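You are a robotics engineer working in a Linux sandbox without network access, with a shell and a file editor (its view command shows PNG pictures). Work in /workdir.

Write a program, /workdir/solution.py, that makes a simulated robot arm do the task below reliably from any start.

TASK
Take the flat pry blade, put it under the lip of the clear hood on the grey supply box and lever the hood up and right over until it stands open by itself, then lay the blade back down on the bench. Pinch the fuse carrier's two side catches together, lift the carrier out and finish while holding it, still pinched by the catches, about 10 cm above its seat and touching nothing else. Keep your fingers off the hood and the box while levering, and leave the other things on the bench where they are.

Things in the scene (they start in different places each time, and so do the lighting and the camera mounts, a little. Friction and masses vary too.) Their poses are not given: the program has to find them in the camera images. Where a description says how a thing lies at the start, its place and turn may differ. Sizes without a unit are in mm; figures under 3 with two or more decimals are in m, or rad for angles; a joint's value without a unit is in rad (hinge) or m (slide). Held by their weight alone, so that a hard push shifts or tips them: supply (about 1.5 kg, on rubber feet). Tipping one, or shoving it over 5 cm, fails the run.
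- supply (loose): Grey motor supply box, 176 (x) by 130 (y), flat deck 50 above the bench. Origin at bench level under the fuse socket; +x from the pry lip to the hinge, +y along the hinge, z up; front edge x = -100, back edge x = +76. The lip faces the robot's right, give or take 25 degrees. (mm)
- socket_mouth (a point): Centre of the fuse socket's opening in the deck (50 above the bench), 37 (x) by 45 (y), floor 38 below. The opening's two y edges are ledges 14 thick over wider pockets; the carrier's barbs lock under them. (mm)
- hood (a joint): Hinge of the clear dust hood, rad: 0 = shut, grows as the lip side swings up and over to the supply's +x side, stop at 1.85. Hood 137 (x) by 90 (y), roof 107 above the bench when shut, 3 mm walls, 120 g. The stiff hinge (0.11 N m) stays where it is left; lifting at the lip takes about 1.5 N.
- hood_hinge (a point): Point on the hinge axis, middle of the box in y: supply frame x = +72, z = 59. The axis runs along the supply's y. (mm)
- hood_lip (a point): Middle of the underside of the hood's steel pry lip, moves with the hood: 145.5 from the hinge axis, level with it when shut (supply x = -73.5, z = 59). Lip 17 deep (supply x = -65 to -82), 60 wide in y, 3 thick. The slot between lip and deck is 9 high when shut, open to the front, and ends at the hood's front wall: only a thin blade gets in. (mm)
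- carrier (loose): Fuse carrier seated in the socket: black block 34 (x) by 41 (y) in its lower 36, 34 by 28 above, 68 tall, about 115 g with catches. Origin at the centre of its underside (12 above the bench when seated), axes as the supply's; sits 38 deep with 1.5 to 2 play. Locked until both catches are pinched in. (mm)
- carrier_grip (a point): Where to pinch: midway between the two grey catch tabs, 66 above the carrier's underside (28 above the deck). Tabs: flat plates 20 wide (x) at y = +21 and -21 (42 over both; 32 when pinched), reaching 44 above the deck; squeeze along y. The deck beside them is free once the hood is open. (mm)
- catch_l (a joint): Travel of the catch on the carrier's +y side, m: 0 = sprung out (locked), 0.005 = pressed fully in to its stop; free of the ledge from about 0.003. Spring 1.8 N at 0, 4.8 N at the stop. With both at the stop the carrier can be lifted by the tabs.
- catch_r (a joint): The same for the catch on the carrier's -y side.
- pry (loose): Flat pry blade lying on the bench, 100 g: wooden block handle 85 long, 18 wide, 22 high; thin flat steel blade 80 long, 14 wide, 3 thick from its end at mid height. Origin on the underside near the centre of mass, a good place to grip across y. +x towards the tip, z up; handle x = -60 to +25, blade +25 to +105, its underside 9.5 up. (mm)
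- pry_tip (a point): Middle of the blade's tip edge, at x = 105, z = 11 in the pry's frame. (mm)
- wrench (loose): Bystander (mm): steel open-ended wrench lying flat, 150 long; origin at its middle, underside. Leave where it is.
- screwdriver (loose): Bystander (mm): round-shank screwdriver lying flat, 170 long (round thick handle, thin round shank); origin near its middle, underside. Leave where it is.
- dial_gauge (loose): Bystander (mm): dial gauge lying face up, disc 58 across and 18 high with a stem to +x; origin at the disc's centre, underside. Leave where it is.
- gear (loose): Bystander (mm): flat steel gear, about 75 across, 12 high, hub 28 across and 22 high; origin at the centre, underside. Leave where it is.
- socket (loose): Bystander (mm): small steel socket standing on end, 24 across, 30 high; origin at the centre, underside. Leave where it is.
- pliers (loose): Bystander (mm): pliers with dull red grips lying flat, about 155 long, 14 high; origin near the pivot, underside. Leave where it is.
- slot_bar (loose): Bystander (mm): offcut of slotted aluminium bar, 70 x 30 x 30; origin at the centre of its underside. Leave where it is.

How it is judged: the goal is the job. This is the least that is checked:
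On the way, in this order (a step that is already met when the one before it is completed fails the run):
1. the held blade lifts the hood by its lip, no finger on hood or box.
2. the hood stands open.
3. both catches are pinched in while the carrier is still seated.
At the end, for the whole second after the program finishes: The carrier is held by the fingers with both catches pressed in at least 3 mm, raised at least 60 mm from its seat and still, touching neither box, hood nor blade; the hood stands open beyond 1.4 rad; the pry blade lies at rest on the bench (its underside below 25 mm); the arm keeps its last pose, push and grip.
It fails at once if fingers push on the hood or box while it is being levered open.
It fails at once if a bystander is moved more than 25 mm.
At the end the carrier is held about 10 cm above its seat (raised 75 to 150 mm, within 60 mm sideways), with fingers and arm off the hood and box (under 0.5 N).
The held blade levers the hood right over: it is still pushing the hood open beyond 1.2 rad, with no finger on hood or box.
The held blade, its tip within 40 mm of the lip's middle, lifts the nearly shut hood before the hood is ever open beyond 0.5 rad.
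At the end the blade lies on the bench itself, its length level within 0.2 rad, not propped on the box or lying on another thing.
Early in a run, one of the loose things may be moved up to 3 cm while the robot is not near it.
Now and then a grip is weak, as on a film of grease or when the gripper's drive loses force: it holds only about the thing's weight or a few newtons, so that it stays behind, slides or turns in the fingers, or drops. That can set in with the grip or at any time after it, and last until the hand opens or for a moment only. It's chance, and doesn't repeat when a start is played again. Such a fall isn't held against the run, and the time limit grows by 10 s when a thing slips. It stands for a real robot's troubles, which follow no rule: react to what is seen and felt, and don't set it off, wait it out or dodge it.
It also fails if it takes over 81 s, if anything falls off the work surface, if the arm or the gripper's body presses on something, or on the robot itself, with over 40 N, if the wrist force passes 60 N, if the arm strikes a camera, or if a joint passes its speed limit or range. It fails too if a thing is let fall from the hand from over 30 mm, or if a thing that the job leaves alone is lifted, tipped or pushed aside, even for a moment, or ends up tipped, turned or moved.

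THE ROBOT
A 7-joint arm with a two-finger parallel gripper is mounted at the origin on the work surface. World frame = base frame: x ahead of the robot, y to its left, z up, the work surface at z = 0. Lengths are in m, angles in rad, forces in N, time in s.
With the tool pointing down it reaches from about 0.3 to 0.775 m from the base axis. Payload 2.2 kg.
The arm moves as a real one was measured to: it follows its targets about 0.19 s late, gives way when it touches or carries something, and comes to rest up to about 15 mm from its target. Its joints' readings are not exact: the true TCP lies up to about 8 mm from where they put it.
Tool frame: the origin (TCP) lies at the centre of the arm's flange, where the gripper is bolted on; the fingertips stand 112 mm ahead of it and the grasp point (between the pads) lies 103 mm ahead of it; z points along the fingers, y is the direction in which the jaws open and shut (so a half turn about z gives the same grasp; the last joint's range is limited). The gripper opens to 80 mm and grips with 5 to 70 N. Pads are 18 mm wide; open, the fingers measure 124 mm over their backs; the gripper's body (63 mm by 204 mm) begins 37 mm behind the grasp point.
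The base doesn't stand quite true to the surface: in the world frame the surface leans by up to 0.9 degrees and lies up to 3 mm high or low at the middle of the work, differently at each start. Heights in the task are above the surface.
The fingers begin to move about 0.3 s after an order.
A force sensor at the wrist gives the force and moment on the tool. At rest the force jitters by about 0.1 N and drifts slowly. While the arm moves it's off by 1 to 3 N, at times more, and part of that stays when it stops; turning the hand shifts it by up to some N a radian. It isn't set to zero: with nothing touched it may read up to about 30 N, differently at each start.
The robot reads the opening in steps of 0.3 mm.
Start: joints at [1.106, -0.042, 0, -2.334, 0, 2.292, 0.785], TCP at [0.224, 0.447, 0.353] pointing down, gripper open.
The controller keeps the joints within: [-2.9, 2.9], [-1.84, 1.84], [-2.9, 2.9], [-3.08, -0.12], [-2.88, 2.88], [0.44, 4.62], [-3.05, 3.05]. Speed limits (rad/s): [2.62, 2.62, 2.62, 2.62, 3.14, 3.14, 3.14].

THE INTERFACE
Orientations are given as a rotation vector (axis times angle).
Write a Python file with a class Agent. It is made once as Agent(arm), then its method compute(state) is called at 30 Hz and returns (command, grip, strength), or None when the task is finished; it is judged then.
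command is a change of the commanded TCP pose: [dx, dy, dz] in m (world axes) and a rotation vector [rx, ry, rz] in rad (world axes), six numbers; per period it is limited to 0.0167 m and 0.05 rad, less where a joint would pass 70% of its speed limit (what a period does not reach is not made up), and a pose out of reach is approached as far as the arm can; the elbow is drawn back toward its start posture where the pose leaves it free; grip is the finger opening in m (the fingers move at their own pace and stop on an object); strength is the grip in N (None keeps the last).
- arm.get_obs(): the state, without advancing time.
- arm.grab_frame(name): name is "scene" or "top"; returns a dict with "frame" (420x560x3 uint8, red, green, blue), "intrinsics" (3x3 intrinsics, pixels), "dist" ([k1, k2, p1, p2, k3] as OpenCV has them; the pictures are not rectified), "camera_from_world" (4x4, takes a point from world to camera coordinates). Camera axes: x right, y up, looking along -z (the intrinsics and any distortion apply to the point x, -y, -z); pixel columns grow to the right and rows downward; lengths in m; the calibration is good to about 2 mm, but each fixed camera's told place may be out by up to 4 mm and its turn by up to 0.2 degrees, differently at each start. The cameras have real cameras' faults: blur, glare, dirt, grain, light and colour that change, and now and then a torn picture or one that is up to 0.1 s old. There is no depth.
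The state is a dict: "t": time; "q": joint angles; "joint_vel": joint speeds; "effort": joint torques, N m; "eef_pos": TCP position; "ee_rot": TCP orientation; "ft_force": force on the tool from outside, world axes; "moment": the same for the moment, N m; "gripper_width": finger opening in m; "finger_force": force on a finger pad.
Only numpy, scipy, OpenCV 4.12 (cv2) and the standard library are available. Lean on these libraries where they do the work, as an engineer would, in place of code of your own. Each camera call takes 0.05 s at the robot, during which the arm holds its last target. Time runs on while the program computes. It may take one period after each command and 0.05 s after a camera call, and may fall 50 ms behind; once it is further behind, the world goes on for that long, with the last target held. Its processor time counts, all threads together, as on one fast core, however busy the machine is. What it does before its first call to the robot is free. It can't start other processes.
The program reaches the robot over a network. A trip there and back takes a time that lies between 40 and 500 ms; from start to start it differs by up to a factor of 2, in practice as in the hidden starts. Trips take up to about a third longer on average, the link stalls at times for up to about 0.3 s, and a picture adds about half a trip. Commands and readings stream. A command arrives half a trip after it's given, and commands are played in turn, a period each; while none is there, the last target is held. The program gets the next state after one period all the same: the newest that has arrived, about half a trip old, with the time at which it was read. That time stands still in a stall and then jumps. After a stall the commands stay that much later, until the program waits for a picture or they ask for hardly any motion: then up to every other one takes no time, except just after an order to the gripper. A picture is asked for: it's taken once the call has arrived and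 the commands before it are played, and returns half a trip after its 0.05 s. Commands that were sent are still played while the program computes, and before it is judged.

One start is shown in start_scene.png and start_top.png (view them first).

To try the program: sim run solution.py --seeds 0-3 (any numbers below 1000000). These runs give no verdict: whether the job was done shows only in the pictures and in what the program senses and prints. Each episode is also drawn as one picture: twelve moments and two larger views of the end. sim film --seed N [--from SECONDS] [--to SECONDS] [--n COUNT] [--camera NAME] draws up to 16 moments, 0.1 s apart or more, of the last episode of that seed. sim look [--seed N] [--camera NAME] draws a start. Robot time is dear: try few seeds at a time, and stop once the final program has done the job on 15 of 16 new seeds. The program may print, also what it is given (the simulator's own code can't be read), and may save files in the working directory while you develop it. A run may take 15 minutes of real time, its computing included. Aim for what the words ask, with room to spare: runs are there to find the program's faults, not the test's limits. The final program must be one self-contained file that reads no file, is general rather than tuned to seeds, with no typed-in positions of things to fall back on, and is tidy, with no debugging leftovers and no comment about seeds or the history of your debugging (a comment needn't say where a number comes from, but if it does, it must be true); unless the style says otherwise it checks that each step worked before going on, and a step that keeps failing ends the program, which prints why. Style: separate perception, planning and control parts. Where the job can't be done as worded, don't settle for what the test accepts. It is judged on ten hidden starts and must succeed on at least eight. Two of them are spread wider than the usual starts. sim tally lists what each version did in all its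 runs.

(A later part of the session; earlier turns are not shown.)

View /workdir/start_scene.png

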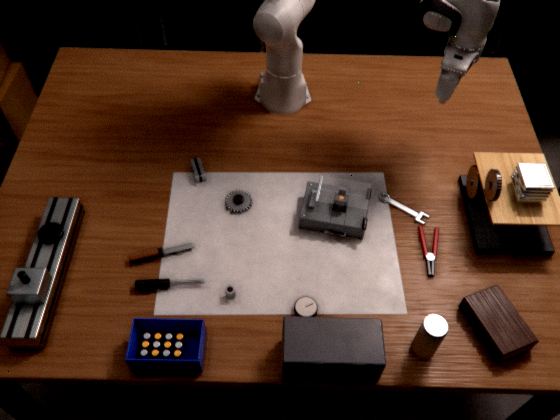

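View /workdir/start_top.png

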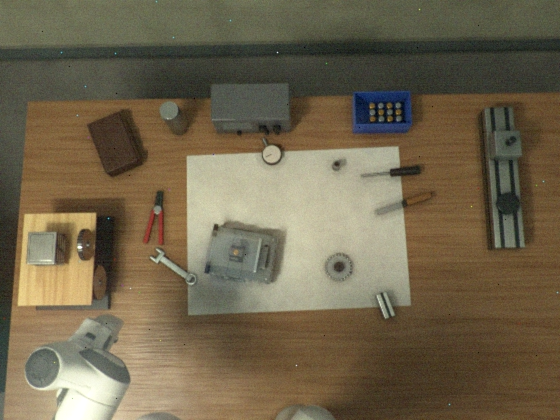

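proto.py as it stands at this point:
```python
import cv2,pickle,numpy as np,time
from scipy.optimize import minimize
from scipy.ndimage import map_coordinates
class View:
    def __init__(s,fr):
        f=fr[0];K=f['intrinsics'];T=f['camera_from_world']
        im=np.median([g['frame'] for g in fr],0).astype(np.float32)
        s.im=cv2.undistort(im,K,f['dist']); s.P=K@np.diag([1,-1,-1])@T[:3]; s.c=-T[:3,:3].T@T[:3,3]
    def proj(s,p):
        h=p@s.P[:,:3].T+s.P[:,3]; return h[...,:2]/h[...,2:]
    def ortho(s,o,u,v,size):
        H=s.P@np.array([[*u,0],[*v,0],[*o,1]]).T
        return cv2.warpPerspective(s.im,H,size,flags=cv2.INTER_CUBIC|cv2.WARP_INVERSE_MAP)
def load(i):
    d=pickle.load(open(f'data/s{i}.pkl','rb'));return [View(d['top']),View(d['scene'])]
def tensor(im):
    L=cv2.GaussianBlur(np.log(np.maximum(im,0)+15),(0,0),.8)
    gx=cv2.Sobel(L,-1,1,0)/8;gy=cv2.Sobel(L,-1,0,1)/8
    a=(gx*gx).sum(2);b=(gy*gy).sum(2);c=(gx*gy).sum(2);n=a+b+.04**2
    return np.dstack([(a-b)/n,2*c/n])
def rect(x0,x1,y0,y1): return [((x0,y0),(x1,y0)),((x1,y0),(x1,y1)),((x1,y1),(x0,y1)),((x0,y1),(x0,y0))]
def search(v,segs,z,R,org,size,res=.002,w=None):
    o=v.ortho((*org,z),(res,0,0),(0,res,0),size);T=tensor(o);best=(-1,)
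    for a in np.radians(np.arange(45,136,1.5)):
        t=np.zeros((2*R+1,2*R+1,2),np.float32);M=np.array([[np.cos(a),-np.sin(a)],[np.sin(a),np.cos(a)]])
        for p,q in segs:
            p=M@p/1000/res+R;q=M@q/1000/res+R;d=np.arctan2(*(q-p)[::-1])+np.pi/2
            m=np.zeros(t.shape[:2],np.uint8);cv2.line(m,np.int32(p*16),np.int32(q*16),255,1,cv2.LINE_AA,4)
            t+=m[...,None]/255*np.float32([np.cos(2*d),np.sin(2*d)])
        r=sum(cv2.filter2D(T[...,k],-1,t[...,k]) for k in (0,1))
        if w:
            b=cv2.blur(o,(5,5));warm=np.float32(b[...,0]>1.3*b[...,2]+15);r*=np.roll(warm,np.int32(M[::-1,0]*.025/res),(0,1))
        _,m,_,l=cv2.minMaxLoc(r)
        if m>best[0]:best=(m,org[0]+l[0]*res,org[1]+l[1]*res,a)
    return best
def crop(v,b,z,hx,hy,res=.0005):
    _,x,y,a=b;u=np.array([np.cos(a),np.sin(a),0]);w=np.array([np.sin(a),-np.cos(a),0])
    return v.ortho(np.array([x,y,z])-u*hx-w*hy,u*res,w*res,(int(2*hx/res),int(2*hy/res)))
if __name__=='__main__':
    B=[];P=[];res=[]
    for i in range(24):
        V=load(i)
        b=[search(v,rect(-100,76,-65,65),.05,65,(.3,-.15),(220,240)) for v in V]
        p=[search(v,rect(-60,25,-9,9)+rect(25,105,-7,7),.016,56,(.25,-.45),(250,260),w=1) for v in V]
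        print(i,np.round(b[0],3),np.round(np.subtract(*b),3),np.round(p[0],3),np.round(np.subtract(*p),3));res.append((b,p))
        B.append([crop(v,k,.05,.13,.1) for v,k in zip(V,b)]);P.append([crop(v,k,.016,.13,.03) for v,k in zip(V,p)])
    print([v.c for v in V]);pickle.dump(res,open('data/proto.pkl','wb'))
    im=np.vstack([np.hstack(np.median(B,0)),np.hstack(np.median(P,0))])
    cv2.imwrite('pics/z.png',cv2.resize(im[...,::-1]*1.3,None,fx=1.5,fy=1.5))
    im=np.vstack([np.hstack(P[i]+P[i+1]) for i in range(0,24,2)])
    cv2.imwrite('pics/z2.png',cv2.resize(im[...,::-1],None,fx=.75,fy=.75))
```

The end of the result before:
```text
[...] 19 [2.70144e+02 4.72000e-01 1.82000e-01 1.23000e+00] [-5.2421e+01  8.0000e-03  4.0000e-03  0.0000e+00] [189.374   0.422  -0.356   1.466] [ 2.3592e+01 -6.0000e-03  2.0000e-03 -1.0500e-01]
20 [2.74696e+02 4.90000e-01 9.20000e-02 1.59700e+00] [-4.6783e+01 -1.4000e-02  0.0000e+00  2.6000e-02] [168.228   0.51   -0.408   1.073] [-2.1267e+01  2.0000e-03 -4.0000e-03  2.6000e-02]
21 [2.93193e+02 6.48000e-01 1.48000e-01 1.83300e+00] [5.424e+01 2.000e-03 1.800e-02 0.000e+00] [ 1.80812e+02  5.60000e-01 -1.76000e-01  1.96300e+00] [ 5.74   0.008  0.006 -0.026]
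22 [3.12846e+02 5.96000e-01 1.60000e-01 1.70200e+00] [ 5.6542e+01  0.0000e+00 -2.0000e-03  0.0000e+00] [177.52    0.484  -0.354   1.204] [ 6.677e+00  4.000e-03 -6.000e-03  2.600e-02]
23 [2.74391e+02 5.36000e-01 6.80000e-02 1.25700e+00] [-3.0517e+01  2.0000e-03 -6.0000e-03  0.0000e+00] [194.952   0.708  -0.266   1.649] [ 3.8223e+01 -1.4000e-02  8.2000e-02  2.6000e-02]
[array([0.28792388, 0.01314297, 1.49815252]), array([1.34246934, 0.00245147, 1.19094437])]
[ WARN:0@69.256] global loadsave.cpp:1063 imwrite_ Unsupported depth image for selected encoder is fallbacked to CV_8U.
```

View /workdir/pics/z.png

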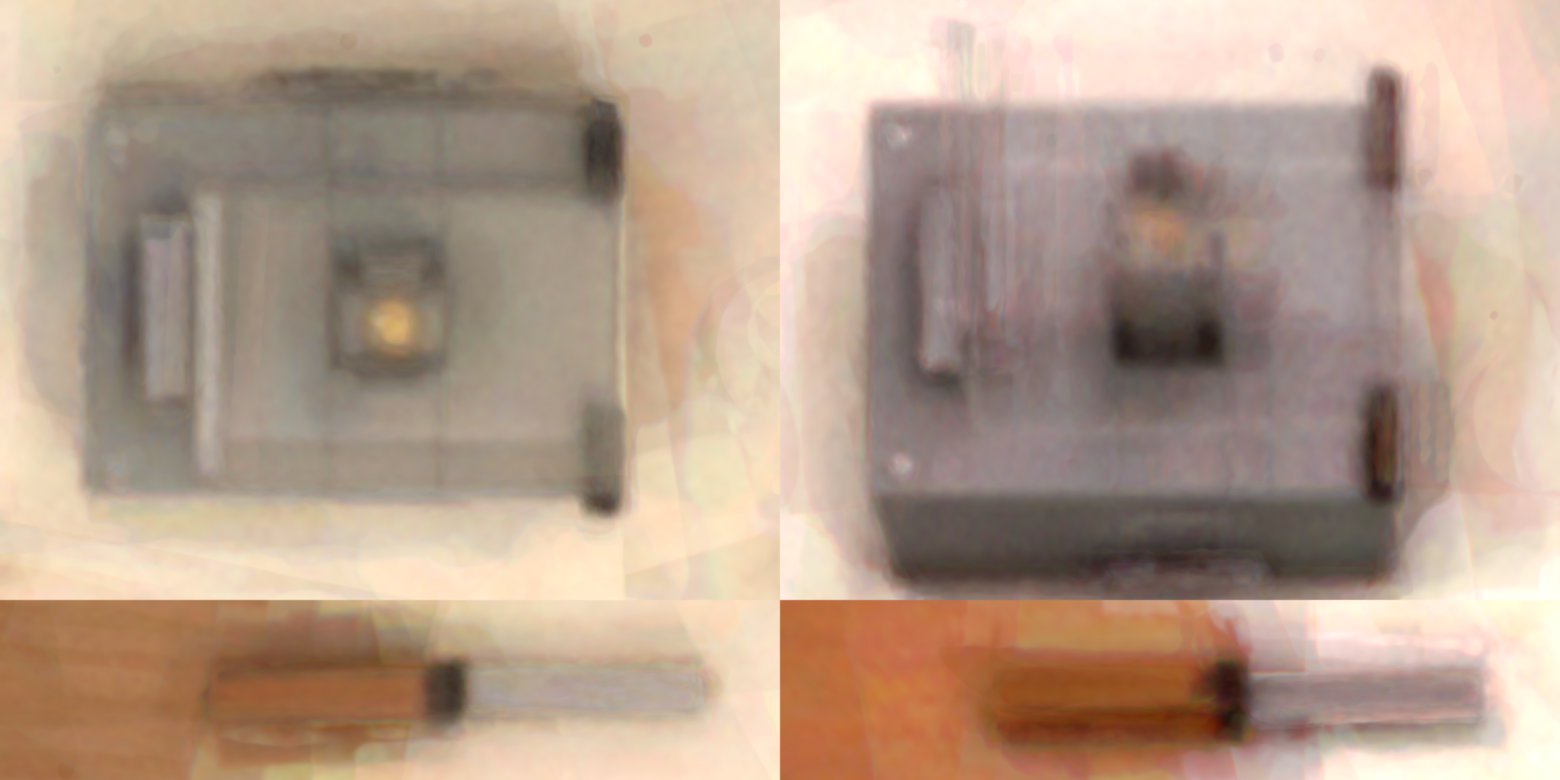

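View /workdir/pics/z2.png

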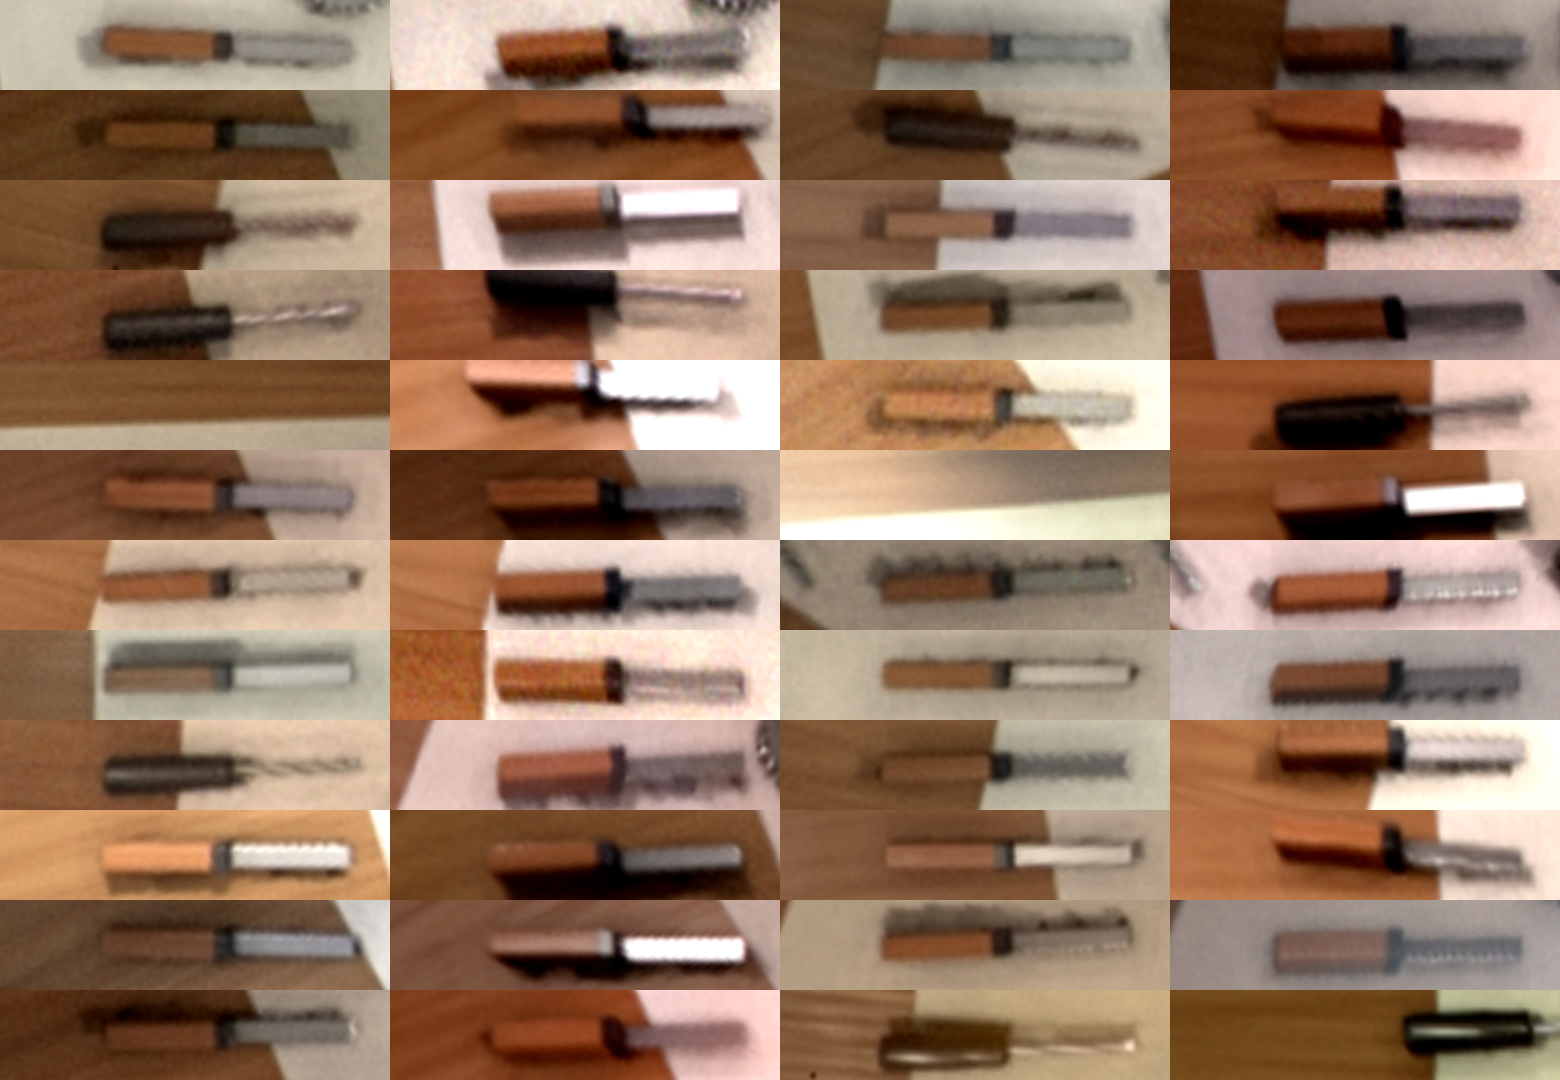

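```bash
cd /workdir; cat > perc.py <<'E'
import cv2
import numpy as np
from scipy.spatial.transform import Rotation

MM = 1e-3
UP = np.array([0.0, 0.0, 1.0])


def frame(position=(0, 0, 0), rotvec=(0, 0, 0)):
    """4x4 pose from a position and a rotation vector."""
    pose = np.eye(4)
    pose[:3, :3] = Rotation.from_rotvec(rotvec).as_matrix()
    pose[:3, 3] = position
    return pose


def flat_frames(x, y, z, yaw):
    """Stack of 4x4 poses of things that lie level."""
    x, y, z, yaw = (a.ravel() for a in np.broadcast_arrays(x, y, z, yaw))
    poses = np.tile(np.eye(4), (len(x), 1, 1))
    poses[:, 0, 0] = poses[:, 1, 1] = np.cos(yaw)
    poses[:, 1, 0], poses[:, 0, 1] = np.sin(yaw), -np.sin(yaw)
    poses[:, :3, 3] = np.column_stack([x, y, z])
    return poses


def yaw_of(pose):
    return np.arctan2(pose[1, 0], pose[0, 0])


def apply(pose, points):
    return np.asarray(points) @ pose[:3, :3].T + pose[:3, 3]


# ---------------------------------------------------------------- perception

class View:
    """One camera's undistorted picture, as log colour, with its projection."""

    def __init__(self, shots):
        shot = shots[0]
        stack = [s["frame"] for s in shots]
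        image = np.float32(np.median(stack, axis=0) if len(stack) > 1 else stack[0])
        image = cv2.undistort(image, shot["intrinsics"], shot["dist"])
        self.image = cv2.GaussianBlur(np.log(image + 20), (0, 0), 0.6)
        extrinsics = shot["camera_from_world"]
        self.projection = shot["intrinsics"] @ np.diag([1, -1, -1]) @ extrinsics[:3]
        self.eye = np.linalg.inv(extrinsics)[:3, 3]

    def sample(self, poses, points):
        """Colours at a model's points, for each of a stack of poses."""
        points = np.float32(np.column_stack([points, np.ones(len(points))]))
        u, v, w = np.float32(self.projection @ poses).transpose(1, 0, 2) @ points.T
        return cv2.remap(self.image, u / w, v / w, cv2.INTER_LINEAR, borderMode=cv2.BORDER_REPLICATE)

    def plan(self, height):
        """The work area seen from straight above; columns are x and rows are y."""
        to_world = np.array([[CELL, 0, AREA_MIN[0]], [0, CELL, AREA_MIN[1]], [0, 0, height], [0, 0, 1]])
        size = tuple(int(n) for n in (AREA_MAX - AREA_MIN) / CELL)
        return cv2.warpPerspective(self.image, self.projection @ to_world, size,
                                   flags=cv2.INTER_LINEAR | cv2.WARP_INVERSE_MAP,
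                                   borderMode=cv2.BORDER_REPLICATE)


AREA_MIN, AREA_MAX, CELL = np.array([0.2, -0.58]), np.array([0.85, 0.45]), 3 * MM

# What the inside of an edge looks like against its outside, as weights on log (R, G, B).
ANY, DARK, LIGHT = (0, 0, 0), (-0.5, -0.5, -0.5), (0.5, 0.5, 0.5)
WARM, RED = (1.5, 0, -1.5), (1.6, 0, -0.8)


class EdgeModel:
    """A thing's level edges, each sampled as pairs of points just inside and just outside."""

    def __init__(self):
        self.pairs = np.zeros((0, 13))

    def edge(self, start, end, outward, contrast=ANY, weight=1.0, facing=(0, 0, 0)):
        """Add an edge (mm) that is seen only from the side that `facing` points to."""
        count = max(2, round(np.linalg.norm(np.subtract(end, start)) / 7))
        reach = 2.5 * np.array(outward)
        rows = [[*(p - reach) * MM, *(p + reach) * MM, *contrast, *facing, weight]
                for p in np.linspace(start, end, 2 * count + 1)[1::2]]
        self.pairs = np.vstack([self.pairs, rows])

    def outline(self, xs, ys, z, contrast=ANY, weight=1.0, sides="xXyY", foot=False):
        """Add sides of a rectangle (x: low x, X: high x); a foot is hidden behind its body."""
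        (x0, x1), (y0, y1) = xs, ys
        edges = {"x": ((x0, y0, z), (x0, y1, z), (-1, 0, 0)), "X": ((x1, y0, z), (x1, y1, z), (1, 0, 0)),
                 "y": ((x0, y0, z), (x1, y0, z), (0, -1, 0)), "Y": ((x0, y1, z), (x1, y1, z), (0, 1, 0))}
        for start, end, outward in (edges[side] for side in sides):
            self.edge(start, end, outward, contrast, weight, outward if foot else (0, 0, 0))
        return self

    def score(self, view, poses):
        """Mean edge contrast for each pose; about 0 on a blank background."""
        eye = apply(np.linalg.inv(poses[len(poses) // 2]), view.eye)
        facing = self.pairs[:, 9:12]
        pairs = self.pairs[~facing.any(axis=1) | (facing @ eye > 0.2 * np.linalg.norm(eye))]
        step = view.sample(poses, pairs[:, 0:3]) - view.sample(poses, pairs[:, 3:6])
        contrast = np.where(pairs[:, 6:9].any(axis=1),
                            np.einsum("pnc,nc->pn", step, np.float32(pairs[:, 6:9])),
                            np.sqrt(np.einsum("pnc,pnc->pn", step, step)))
        return np.arcsinh(contrast / 0.08) @ pairs[:, 12] / pairs[:, 12].sum()

    def fit(self, view, pose, shift, turn, rounds=3):
        """Best level pose within about `shift` and `turn` of `pose`, and its score."""
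        for i in range(rounds):
            steps = np.linspace(-1, 1, 5 if i else 2 * int(np.ceil(shift / (3 * MM))) + 1)
            turns = np.linspace(-1, 1, 5 if i else 2 * int(np.ceil(turn / 0.05)) + 1)
            dx, dy, dyaw = np.meshgrid(steps * shift, steps * shift, turns * turn)
            poses = flat_frames(pose[0, 3] + dx, pose[1, 3] + dy, pose[2, 3], yaw_of(pose) + dyaw)
            scores = self.score(view, poses)
            pose = poses[scores.argmax()]
            shift, turn = shift * 0.7 * (steps[1] - steps[0]), turn * 0.7 * (turns[1] - turns[0])
        return pose, scores.max()


def box_model(hood_shut):
    model = EdgeModel()
    model.outline((-100, 76), (-65, 65), 50)                                # deck
    model.outline((-100, 76), (-65, 65), 3, DARK, 0.5, foot=True)
    for ys in ((-65, -35), (35, 65)):                                       # hinge knuckles
        model.outline((66, 78), ys, 59, DARK, 1.5, "xX")
    if hood_shut:
        model.outline((-82, -65), (-30, 30), 62, ANY, 1.0, "xyY")           # lip
        model.outline((-65, -57), (-45, 45), 108, ANY, 1.0, "xX")           # trim on the roof
        model.outline((-17, 17), (-14, 14), 80, DARK, 1.0, "xX")            # carrier
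        model.outline((-6, 6), (-6, 6), 81, WARM, 2.5)                      # its orange cap
    return model


def pry_model():
    model = EdgeModel()
    model.outline((-60, 25), (-9, 9), 22, ANY, 1.0, "yY")                   # handle
    model.outline((-60, 25), (-9, 9), 22, ANY, 2.0, "x")
    model.outline((-60, 25), (-9, 9), 0, ANY, 0.5, "yY", foot=True)
    model.outline((-60, 12), (-9, 9), 22, RED, 4.0, "X")                    # wood against ferrule
    model.outline((12, 25), (-7, 7), 17, DARK, 3.0, "X")                    # ferrule against blade
    model.outline((25, 105), (-7, 7), 12, ANY, 1.0, "yY")                   # blade
    model.outline((25, 105), (-7, 7), 12, ANY, 1.5, "X")
    return model


SHUT_BOX, BARE_BOX, PRY = box_model(True), box_model(False), pry_model()


def peaks(image, count):
    """World (x, y) and cell of the highest local maxima of a plan view."""
    rows, cols = np.nonzero(image == cv2.dilate(image, np.ones((9, 9))))
    best = np.argsort(-image[rows, cols])[:count]
    return [(AREA_MIN + CELL * np.array([c, r]), (r, c)) for r, c in zip(rows[best], cols[best])]


def warmth_of(plan):
    """Red over blue, scaled so that grey things are near 0 and wood is near 1."""
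    warmth = plan[..., 0] - plan[..., 2]
    grey, wood = np.percentile(warmth[::4, ::4], [15, 75])
    return (warmth - np.float32(grey)) / np.float32(wood - grey)


def box_guesses(view):
    """Poses around orange spots that have grey all round them, as the carrier's cap has."""
    warmth = warmth_of(view.plan(81 * MM))
    ring = cv2.circle(np.zeros((13, 13), np.uint8), (6, 6), 6, 1)
    spots = cv2.blur(warmth, (3, 3)) - cv2.dilate(cv2.blur(warmth, (3, 3)), ring)
    guesses = []
    for xy, _ in peaks(spots, 8):
        poses = flat_frames(*xy, 0, np.radians(np.arange(36, 145, 2)))
        scores = SHUT_BOX.score(view, poses)
        guesses.append((scores.max(), poses[scores.argmax()]))
    return [pose for _, pose in sorted(guesses, key=lambda g: -g[0])[:2]]


def pry_guesses(view):
    """Poses where a dark ferrule has wood on one side and a strip of steel on the other."""
    plan = view.plan(17 * MM)
    red, warmth = plan[..., 0], np.clip(warmth_of(plan), 0, 1)
    rows, cols = np.nonzero(cv2.morphologyEx(red, cv2.MORPH_BLACKHAT, np.ones((9, 9))) > 0.12)
    yaws = np.radians(np.arange(0, 360, 6, dtype=np.float32))
    layers = np.dstack([plan, warmth])
    rows, cols = rows[:30000], cols[:30000]
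    def at(x, y=0):
        x, y = x * MM / CELL, y * MM / CELL
        return cv2.remap(layers, np.float32(cols)[:, None] + (x * np.cos(yaws) - y * np.sin(yaws)),
                         np.float32(rows)[:, None] + (x * np.sin(yaws) + y * np.cos(yaws)), cv2.INTER_NEAREST)
    return []


def locate(model, views, guesses, shift=12 * MM, turn=0.1):
    """Fit the model near each guess in every view; the best guess's mean pose and score."""
    def fits(guess, rounds):
        return [model.fit(view, guess, shift, turn, rounds) for view in views]
    if len(guesses) > 1:
        guesses = [max(guesses, key=lambda guess: sum(score for _, score in fits(guess, 1)))]
    return fits(guesses[0], 3)
E
python3 - <<'E'
import re
s=open('/workdir/perc.py').read()
a=s.index('def pry_guesses');b=s.index('def locate')
s=s[:a]+'''def pry_guesses(view):
    """Poses where a dark ferrule has wood on one side and a strip of steel on the other."""
    plan = view.plan(17 * MM)
    layers = np.dstack([plan, np.clip(warmth_of(plan), 0, 1)])
    darkness = cv2.morphologyEx(plan[..., 0], cv2.MORPH_BLACKHAT, np.ones((9, 9)))
    rows, cols = np.nonzero((darkness > 0.08) & (darkness > 0.85 * cv2.dilate(darkness, None)))
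    darkest = np.argsort(-darkness[rows, cols])[:3000]
    rows, cols = np.float32(rows[darkest, None]), np.float32(cols[darkest, None])
    yaws = np.radians(np.arange(0, 360, 6, dtype=np.float32))

    def at(x, y=0):
        x, y = x * MM / CELL, y * MM / CELL
        return cv2.remap(layers, cols + (x * np.cos(yaws) - y * np.sin(yaws)),
                         rows + (x * np.sin(yaws) + y * np.cos(yaws)), cv2.INTER_NEAREST)

    def strip(xs, half_width):
        middle = [at(x) for x in xs]
        sides = [sum(middle) - sum(at(x, y) for x in xs) for y in (-half_width, half_width)]
        contrast = np.sqrt(np.minimum(*(np.einsum("pnc,pnc->pn", s, s) for s in sides))) / len(xs)
        return [m[..., 3] for m in middle], np.tanh(contrast / 0.3)

    wood, handle_contrast = strip((-15, -40, -68), 15)
    steel, blade_contrast = strip((18, 45, 75), 14)
    scores = (np.minimum.reduce(wood) - np.maximum.reduce(steel)) * (0.2 + handle_contrast + blade_contrast)
    best, best_yaw = np.zeros((2, *darkness.shape), np.float32)
    cells = np.int32(rows[:, 0]), np.int32(cols[:, 0])
    best[cells], best_yaw[cells] = scores.max(axis=1), yaws[scores.argmax(axis=1)]
    return [flat_frames(*xy, 0, best_yaw[cell])[0] @ frame((-18 * MM, 0, 0)) for xy, cell in peaks(best, 5)]


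'''+s[b:]
open('/workdir/perc.py','w').write(s)
E
cat > tperc.py <<'E'
import pickle,time,sys
from perc import *
cv2.setNumThreads(1)
np.set_printoptions(precision=1,suppress=True)
def crop(v,T,z,x0,x1,hy,res=.001):
    H=v.projection@T@np.array([[res,0,x0],[0,-res,hy],[0,0,z],[0,0,1]])
    return np.uint8(np.clip(np.exp(cv2.warpPerspective(v.image,H,(round((x1-x0)/res),round(2*hy/res)),flags=cv2.INTER_CUBIC|cv2.WARP_INVERSE_MAP))-20,0,255))[...,::-1].copy()
ims=[]
for i in range(24):
    d=pickle.load(open(f'data/s{i}.pkl','rb'));t=time.time();V=[View(d[n][:int(sys.argv[1])]) for n in('top','scene')];t1=time.time()
    b=locate(SHUT_BOX,V,sum([box_guesses(v) for v in V],[]),18*MM,.05);t2=time.time()
    G=sum([pry_guesses(v) for v in V],[]);t3=time.time()
    p=locate(PRY,V,G,18*MM);t4=time.time()
    oth=max([sum(PRY.fit(v,g,.018,.1,1)[1] for v in V)/2 for g in G if np.linalg.norm(g[:2,3]-p[0][0][:2,3])>.04])
    hit=[k for k,g in enumerate(G) if np.linalg.norm(g[:2,3]-p[0][0][:2,3])<.02]
    f=lambda r:f"{np.r_[r[0][0][:2,3]*1e3,np.degrees(yaw_of(r[0][0]))]} d={np.r_[(r[0][0]-r[1][0])[:2,3]*1e3,np.degrees(yaw_of(r[0][0])-yaw_of(r[1][0]))]} {r[0][1]:.2f} {r[1][1]:.2f}"
    print(i,f(b),'|',f(p),f'oth {oth:.2f}',hit,np.diff([t,t1,t2,t3,t4])*1e3)
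    row=[]
    for k,v in enumerate(V):
        a=crop(v,b[k][0],.05,-.11,.09,.08);c=crop(v,p[k][0],.02,-.08,.12,.025)
        for x in(10,186):
            for y in(15,145):cv2.circle(a,(x,y),1,(0,255,0))
        for x in(20,105,185):
            for y in(16,34):cv2.circle(c,(x,y),1,(0,255,0))
        row.append(np.vstack([a,c]))
    ims.append(np.hstack(row))
cv2.imwrite('pics/z.png',np.vstack([np.hstack(ims[i:i+4]) for i in range(0,24,4)]))
E
OMP_NUM_THREADS=1 python3 tperc.py 3
```

View /workdir/pics/z.png

```text
0 [512.4 149.3  68. ] d=[13.9 -1.   0. ] 1.41 1.96 | [ 453.7 -173.5   82.8] d=[10.6  0.8  0. ] 2.17 2.65 oth 2.11 [7] [66.8 72.6 84.3 76.5]
1 [623.4  58.1 110.7] d=[-11.2   6.5   0.3] 1.72 2.02 | [ 460.7 -240.2  102.7] d=[-9.7  5.9 -0.7] 2.08 2.59 oth 1.69 [0, 5] [63.2 72.9 71.  80. ]
2 [537.4 155.1  71.6] d=[ 7.1 -4.1  0. ] 1.91 2.27 | [ 420.3 -383.1   65.9] d=[-3.2 -5.5 -2.6] 2.44 2.45 oth 2.02 [4, 5] [60.3 85.8 84.1 84.1]
3 [573.5   1.4  93.6] d=[-3.8 -1.5 -0.4] 1.87 2.12 | [ 567.8 -566.8 -140.1] d=[8.  0.  2.9] 1.83 2.14 oth 1.87 [9] [64.6 82.8 77.5 88.1]
4 [558.9  44.7  70.3] d=[-0.  -0.3 -0.7] 1.65 2.04 | [ 590.1 -209.8   82.6] d=[-12.4  -2.3  -4.9] 2.12 2.63 oth 1.84 [7] [45.  60.5 66.6 63.5]
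5 [558.6 215.   80. ] d=[ 0.9  2.9 -0.7] 1.64 2.35 | [ 571.  -278.4   93.5] d=[-7.7  3.5 -2.2] 2.33 2.68 oth 1.71 [0, 6] [59.7 93.9 72.9 74.9]
6 [635.6 176.1  84. ] d=[-0.8 -1.2 -0.7] 1.82 2.21 | [ 545.  -439.8  103.3] d=[-20.   -5.7  -1.5] 2.74 2.85 oth 2.04 [0, 5] [58.7 69.1 67.2 72.8]
7 [526.1  34.1  77.6] d=[ 2.3 -3.   0. ] 2.15 2.14 | [ 577.2 -203.4   80.5] d=[-0.3 -2.7 -3.2] 2.32 2.91 oth 1.92 [6] [64.5 84.5 79.3 88.5]
8 [545.7 142.4 103.5] d=[-11.2   1.7   0.4] 1.84 2.12 | [ 479.3 -343.3   69.8] d=[-21.3   1.   -4.1] 2.08 2.60 oth 1.70 [9] [59.1 76.6 69.9 80.1]
9 [658.1 101.4 103. ] d=[ 3.7 -2.   0.4] 1.82 2.23 | [ 507.8 -344.2   57.6] d=[-3.   1.2 -6.2] 1.97 2.49 oth 1.92 [5] [59.3 73.1 64.8 78.4]
10 [651.8  69.7  74. ] d=[-6.2 -3.2  0.4] 1.66 2.35 | [ 556.9 -342.1   65. ] d=[-6.5 -3.3 -3.2] 2.16 2.68 oth 1.77 [5] [61.6 77.7 78.4 80.6]
11 [544.7  34.   68. ] d=[-5.   2.6 -0.4] 0.82 2.45 | [ 825.7 -345.8   57.6] d=[23.   4.7 11.7] 1.09 2.55 oth 1.46 [] [54.1 80.3 65.7 84.1]
12 [487.7  60.6  74.7] d=[-6.7  2.1 -0.4] 2.02 1.94 | [ 600.3 -242.4  108.4] d=[-5.   1.4  1. ] 2.17 2.78 oth 2.15 [5] [52.  80.2 65.2 69.9]
13 [563.   61.4  79. ] d=[3.9 1.1 0. ] 1.88 2.21 | [611.5 340.  -39.8] d=[-9.5  2.1  2.6] 1.81 1.75 oth 1.67 [2, 8] [50.2 61.3 59.6 61.5]
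14 [664.2  52.7 106.7] d=[-4.1 -1.2  0. ] 1.79 2.03 | [ 790.8 -557.4  -32.2] d=[ 2.  -5.4 -6.9] 1.71 2.07 oth 1.81 [8] [ 60.8 101.  110.9  61.8]
15 [660.5 128.6  69.4] d=[-5.2 -0.3  0.1] 1.73 2.43 | [360.7 330.8  40.7] d=[-16.6   2.6  -2.7] 1.74 2.03 oth 1.84 [9] [48.1 87.8 77.  63.2]
16 [604.1  33.6  82.7] d=[-3.5 -8.2  0. ] 1.84 2.25 | [ 493.6 -203.3  116.8] d=[-5.1 -8.8  0.4] 2.04 2.34 oth 1.31 [5, 6] [48.1 56.  58.5 76.1]
17 [578.  133.1  83.6] d=[-9.5  8.3 -0.7] 1.77 2.08 | [ 594.  -307.5  104.3] d=[-25.    3.8  -2.9] 2.23 2.64 oth 1.58 [2] [58.5 74.2 58.1 64.6]
18 [613.6  64.7  70.4] d=[-0.6 -1.7 -0.3] 1.70 2.22 | [ 418.5 -428.4   73.2] d=[-6.6 -2.8 -0.1] 2.57 2.66 oth 2.11 [0] [43.3 68.  73.4 84.4]
19 [469.1 177.   69.3] d=[ 5.7  0.  -0.7] 1.93 2.34 | [ 422.9 -352.7   84.3] d=[-11.5   1.9  -3.9] 2.26 2.64 oth 1.83 [6] [65.5 85.7 76.  82. ]
20 [500.6  91.7  90.7] d=[-2.9  0.9  0.3] 1.81 2.31 | [ 509.4 -405.8   60.1] d=[-0.9 -0.8 -0.7] 2.28 2.78 oth 1.86 [0] [61.9 76.9 85.7 81.8]
21 [647.3 146.9 104.7] d=[ 4.4  4.1 -0.4] 1.98 1.54 | [ 557.4 -176.8  119.4] d=[4.6 3.3 2.2] 2.26 1.75 oth 1.88 [3] [68.1 83.7 70.1 82.1]
22 [593.5 157.4  96. ] d=[-2.6 -3.7 -1. ] 2.05 1.92 | [ 824.5 -343.7   52.9] d=[ 21.9 -24.   -4.6] 1.83 2.25 oth 1.86 [0] [59.9 76.5 73.4 81.2]
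23 [535.1  67.1  72. ] d=[ 2.6 -6.  -0.4] 2.05 2.25 | [ 534.  -389.1   72.3] d=[ 2.8 -8.7 -1.9] 2.29 2.53 oth 2.13 [0, 6, 7] [62.5 78.1 77.2 82.1]
```

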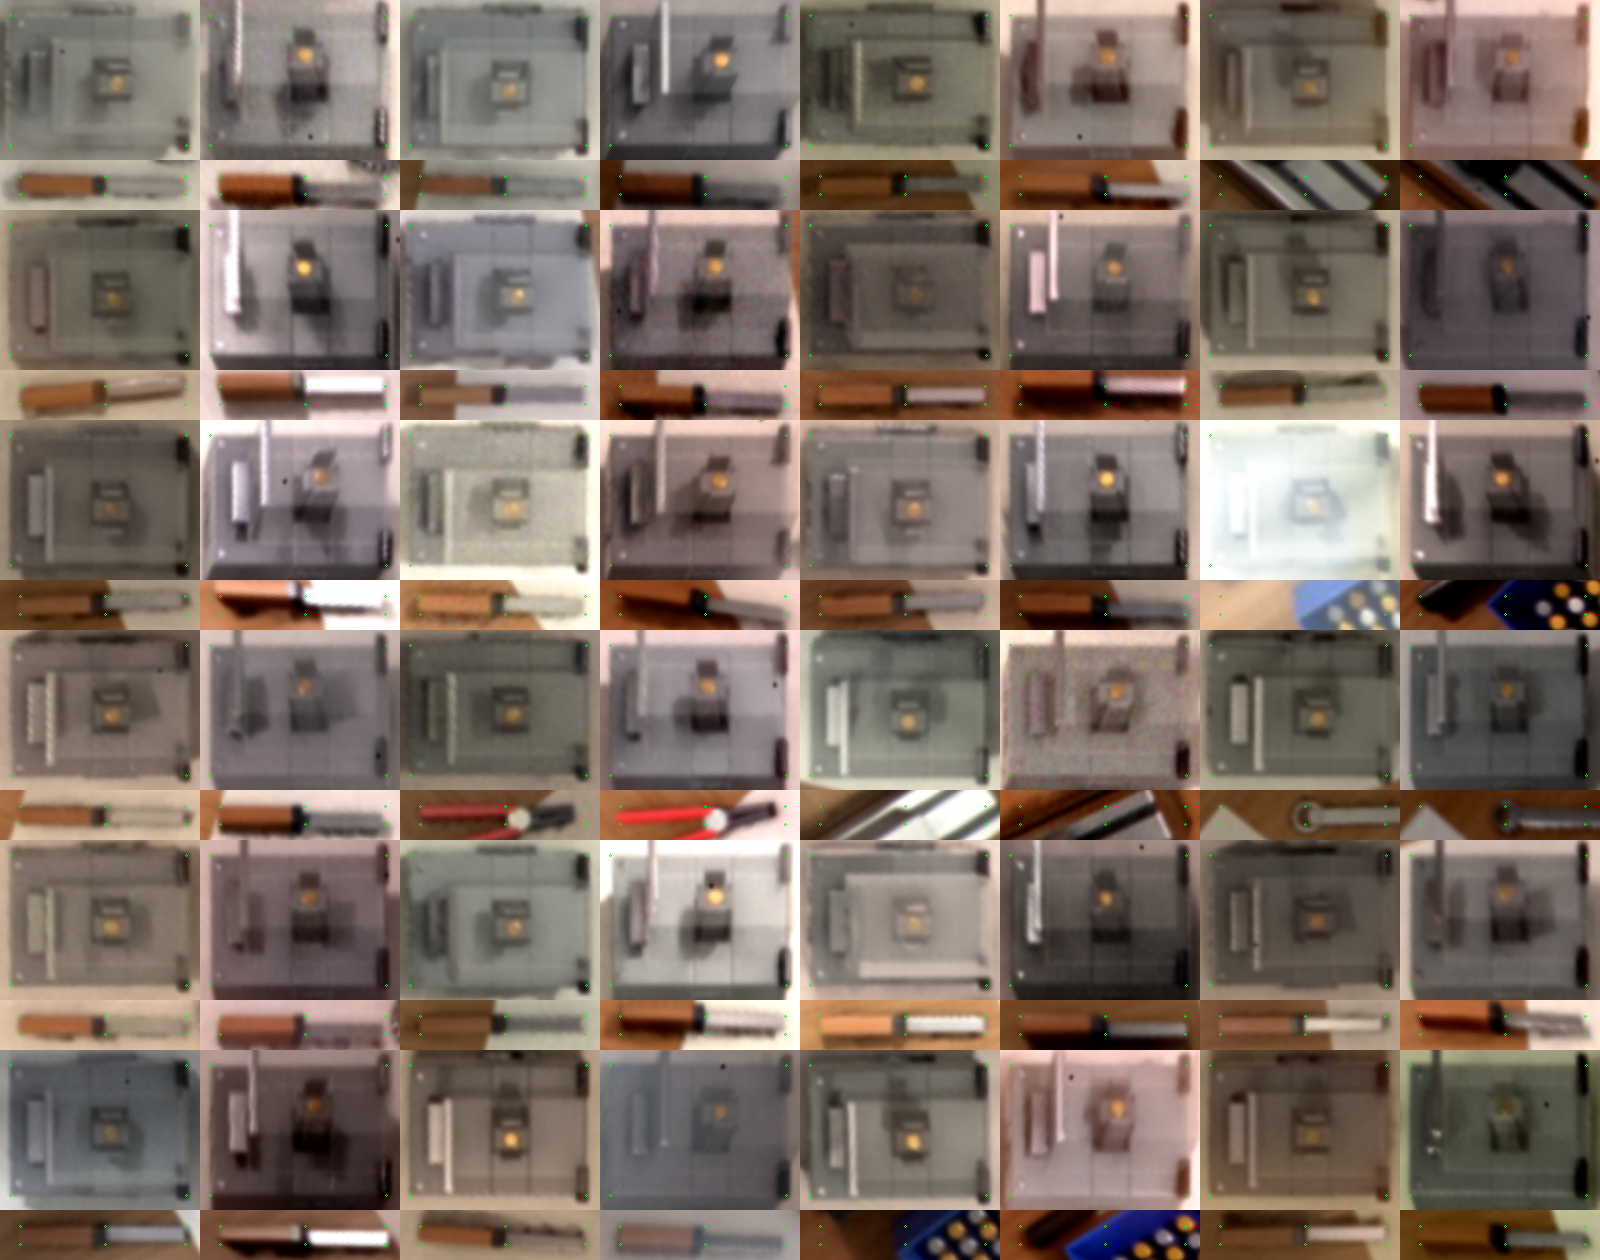

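```bash
cd /workdir; python3 - <<'E'
s=open('/workdir/perc.py').read()
s=s.replace('''        self.pairs = np.zeros((0, 13))
''','''        self.pairs = np.zeros((0, 13))
        self.faces = []

    def face(self, xs, ys, z):
        """Add a level rectangle (mm) of one even colour."""
        self.faces.append(np.array([(x, y, z) for x in np.linspace(*xs, 6) for y in np.linspace(*ys, 3)]) * MM)
''')
s=s.replace('''        return np.arcsinh(contrast / 0.08) @ pairs[:, 12] / pairs[:, 12].sum()
''','''        scores = np.arcsinh(contrast / 0.08) @ pairs[:, 12] / pairs[:, 12].sum()
        for points in self.faces:
            spread = np.sqrt(view.sample(poses, points).var(axis=1).sum(axis=1))
            scores -= 0.35 * np.arcsinh(spread / 0.08)
        return scores
''')
s=s.replace('''    model.outline((-60, 25), (-9, 9), 0, ANY, 0.5, "yY", foot=True)
''','''    model.outline((12, 25), (-9, 9), 22, DARK, 1.5, "yY")
''')
s=s.replace('''ANY, 1.5, "X")
''','''ANY, 1.5, "X")
    model.face((-54, 6), (-5.5, 5.5), 22)
    model.face((33, 99), (-3.5, 3.5), 12)
''')
s=s.replace('''    rows, cols = np.nonzero((darkness > 0.08) & (darkness > 0.85 * cv2.dilate(darkness, None)))
    darkest = np.argsort(-darkness[rows, cols])[:3000]
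''','''    rows, cols = np.nonzero((darkness > 0.08) & IN_REACH)
    darkest = np.argsort(-darkness[rows, cols])[:6000]
''')
s=s.replace('''3 * MM

# What''','''3 * MM
CELLS = tuple(int(n) for n in (AREA_MAX - AREA_MIN) / CELL)
CELL_XY = AREA_MIN + CELL * np.dstack(np.meshgrid(*map(np.arange, CELLS)))
IN_REACH = np.abs(np.linalg.norm(CELL_XY, axis=2) - 0.54) < 0.26

# What''').replace('''        size = tuple(int(n) for n in (AREA_MAX - AREA_MIN) / CELL)
''','').replace("to_world, size,","to_world, CELLS,")
open('/workdir/perc.py','w').write(s)
E
OMP_NUM_THREADS=1 python3 tperc.py 3 | cut -d'|' -f2 | cat -n
```

View /workdir/pics/z.png

```text
     1	 [ 453.2 -173.7   81.1] d=[10.3  2.  -1.7] 1.78 1.27 oth 0.29 [5] [ 67.9  74.4 201.8 114.8]
     2	 [ 460.9 -239.9  101.6] d=[-9.7  6.5 -1.7] 1.55 1.09 oth 0.77 [0] [ 49.7  69.4 162.1 122.4]
     3	 [ 419.9 -384.5   66.3] d=[-1.2 -7.6  0. ] 1.80 1.44 oth 0.16 [5] [ 50.1  73.2 183.4 131.2]
     4	 [ 547.3 -331.3   68.4] d=[ 4.4 -9.1  0. ] 0.49 0.59 oth 0.14 [9] [ 50.1  62.6 142.6 125.9]
     5	 [ 719.7 -313.   104. ] d=[-16.5  -5.5  -3. ] 1.22 1.09 oth 0.81 [4] [ 44.   64.6 165.3 137.5]
     6	 [ 571.  -279.    93.5] d=[-6.8  3.5 -1.6] 1.89 1.45 oth 0.28 [0, 6] [ 56.   70.  169.1 119.8]
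     7	 [ 544.5 -439.8  103. ] d=[-2.6 -2.3  0. ] 2.04 1.58 oth 0.61 [0, 5] [ 56.4  71.6 180.  134.7]
     8	 [ 577.4 -203.6   81.1] d=[-1.1 -2.8 -3.5] 1.48 2.24 oth 0.72 [4, 5] [ 61.7  75.6 158.8 146.6]
     9	 [ 489.1  385.4 -162.4] d=[-18.    7.8   2.9] 1.32 0.64 oth 0.59 [2, 5] [ 62.8  79.8 281.1 159.5]
    10	 [ 458.2  409.7 -141.8] d=[-11.2  -3.7   4.4] 1.31 0.95 oth 0.72 [4] [ 54.5  62.4 138.4 130. ]
    11	 [ 556.  -341.8   67.2] d=[-6.2 -3.2  0.2] 1.41 1.62 oth 0.29 [2, 7, 8] [ 63.3  95.  222.3 167.5]
    12	 [ 480.4 -389.8   89.3] d=[-2.6  2.9  1.6] 0.70 1.68 oth 0.29 [5] [ 57.5  95.  173.5 164.9]
    13	 [ 599.6 -242.6  108. ] d=[-5.9  1.   1. ] 1.72 1.64 oth 0.89 [2, 5] [ 58.8  93.4 177.9 157.3]
    14	 [604.1 325.2 -12.6] d=[4.5 7.1 9.8] 0.20 0.31 oth 0.14 [0, 8] [ 65.5 103.3 196.9 162.7]
    15	 [ 715.3 -321.6  107.3] d=[-4.9  2.6 -3.2] 0.60 0.44 oth 0.25 [8] [ 55.7  96.8 235.1 165. ]
    16	 [596.1 375.3 -11.3] d=[11.3 33.2  2.2] 0.38 0.55 oth 0.20 [5] [ 47.1  64.2 181.4 125.4]
    17	 [ 494.  -203.4  116.8] d=[-5.1 -9.4  0.1] 1.65 1.51 oth 0.19 [1, 6, 7] [ 62.  134.2 193.  138.2]
    18	 [ 594.6 -308.7  104.5] d=[-10.1   5.5  -0.7] 1.57 1.56 oth 0.44 [] [ 58.   85.2 154.6 166.6]
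    19	 [ 417.  -428.2   72.7] d=[-5.8 -3.8  0.7] 1.87 1.32 oth 0.79 [3, 5] [ 43.7  69.3 174.7 129.9]
    20	 [ 422.5 -355.6   84.3] d=[3.9 1.4 0. ] 1.21 1.34 oth 0.60 [3, 8] [ 56.6  63.4 162.9 178.1]
    21	 [ 509.7 -406.    60.4] d=[ 1.5 -2.3  0.7] 1.43 1.47 oth 0.40 [0, 5] [ 60.8  89.3 211.  161.9]
    22	 [640.9 327.4 -36. ] d=[-6.9  3.1  4.7] 0.49 0.45 oth 0.08 [8] [ 60.6  97.  182.3 159.9]
    23	 [ 484.8 -351.8   69.6] d=[ 3.2 -6.   0. ] 1.22 1.43 oth 0.16 [2, 7] [ 61.3 121.5 233.2 163.5]
    24	 [ 535.4 -388.7   73.3] d=[ 5.1 -7.  -0.4] 1.41 1.78 oth 0.70 [0, 6] [ 64.9 101.3 248.7 164.1]
```

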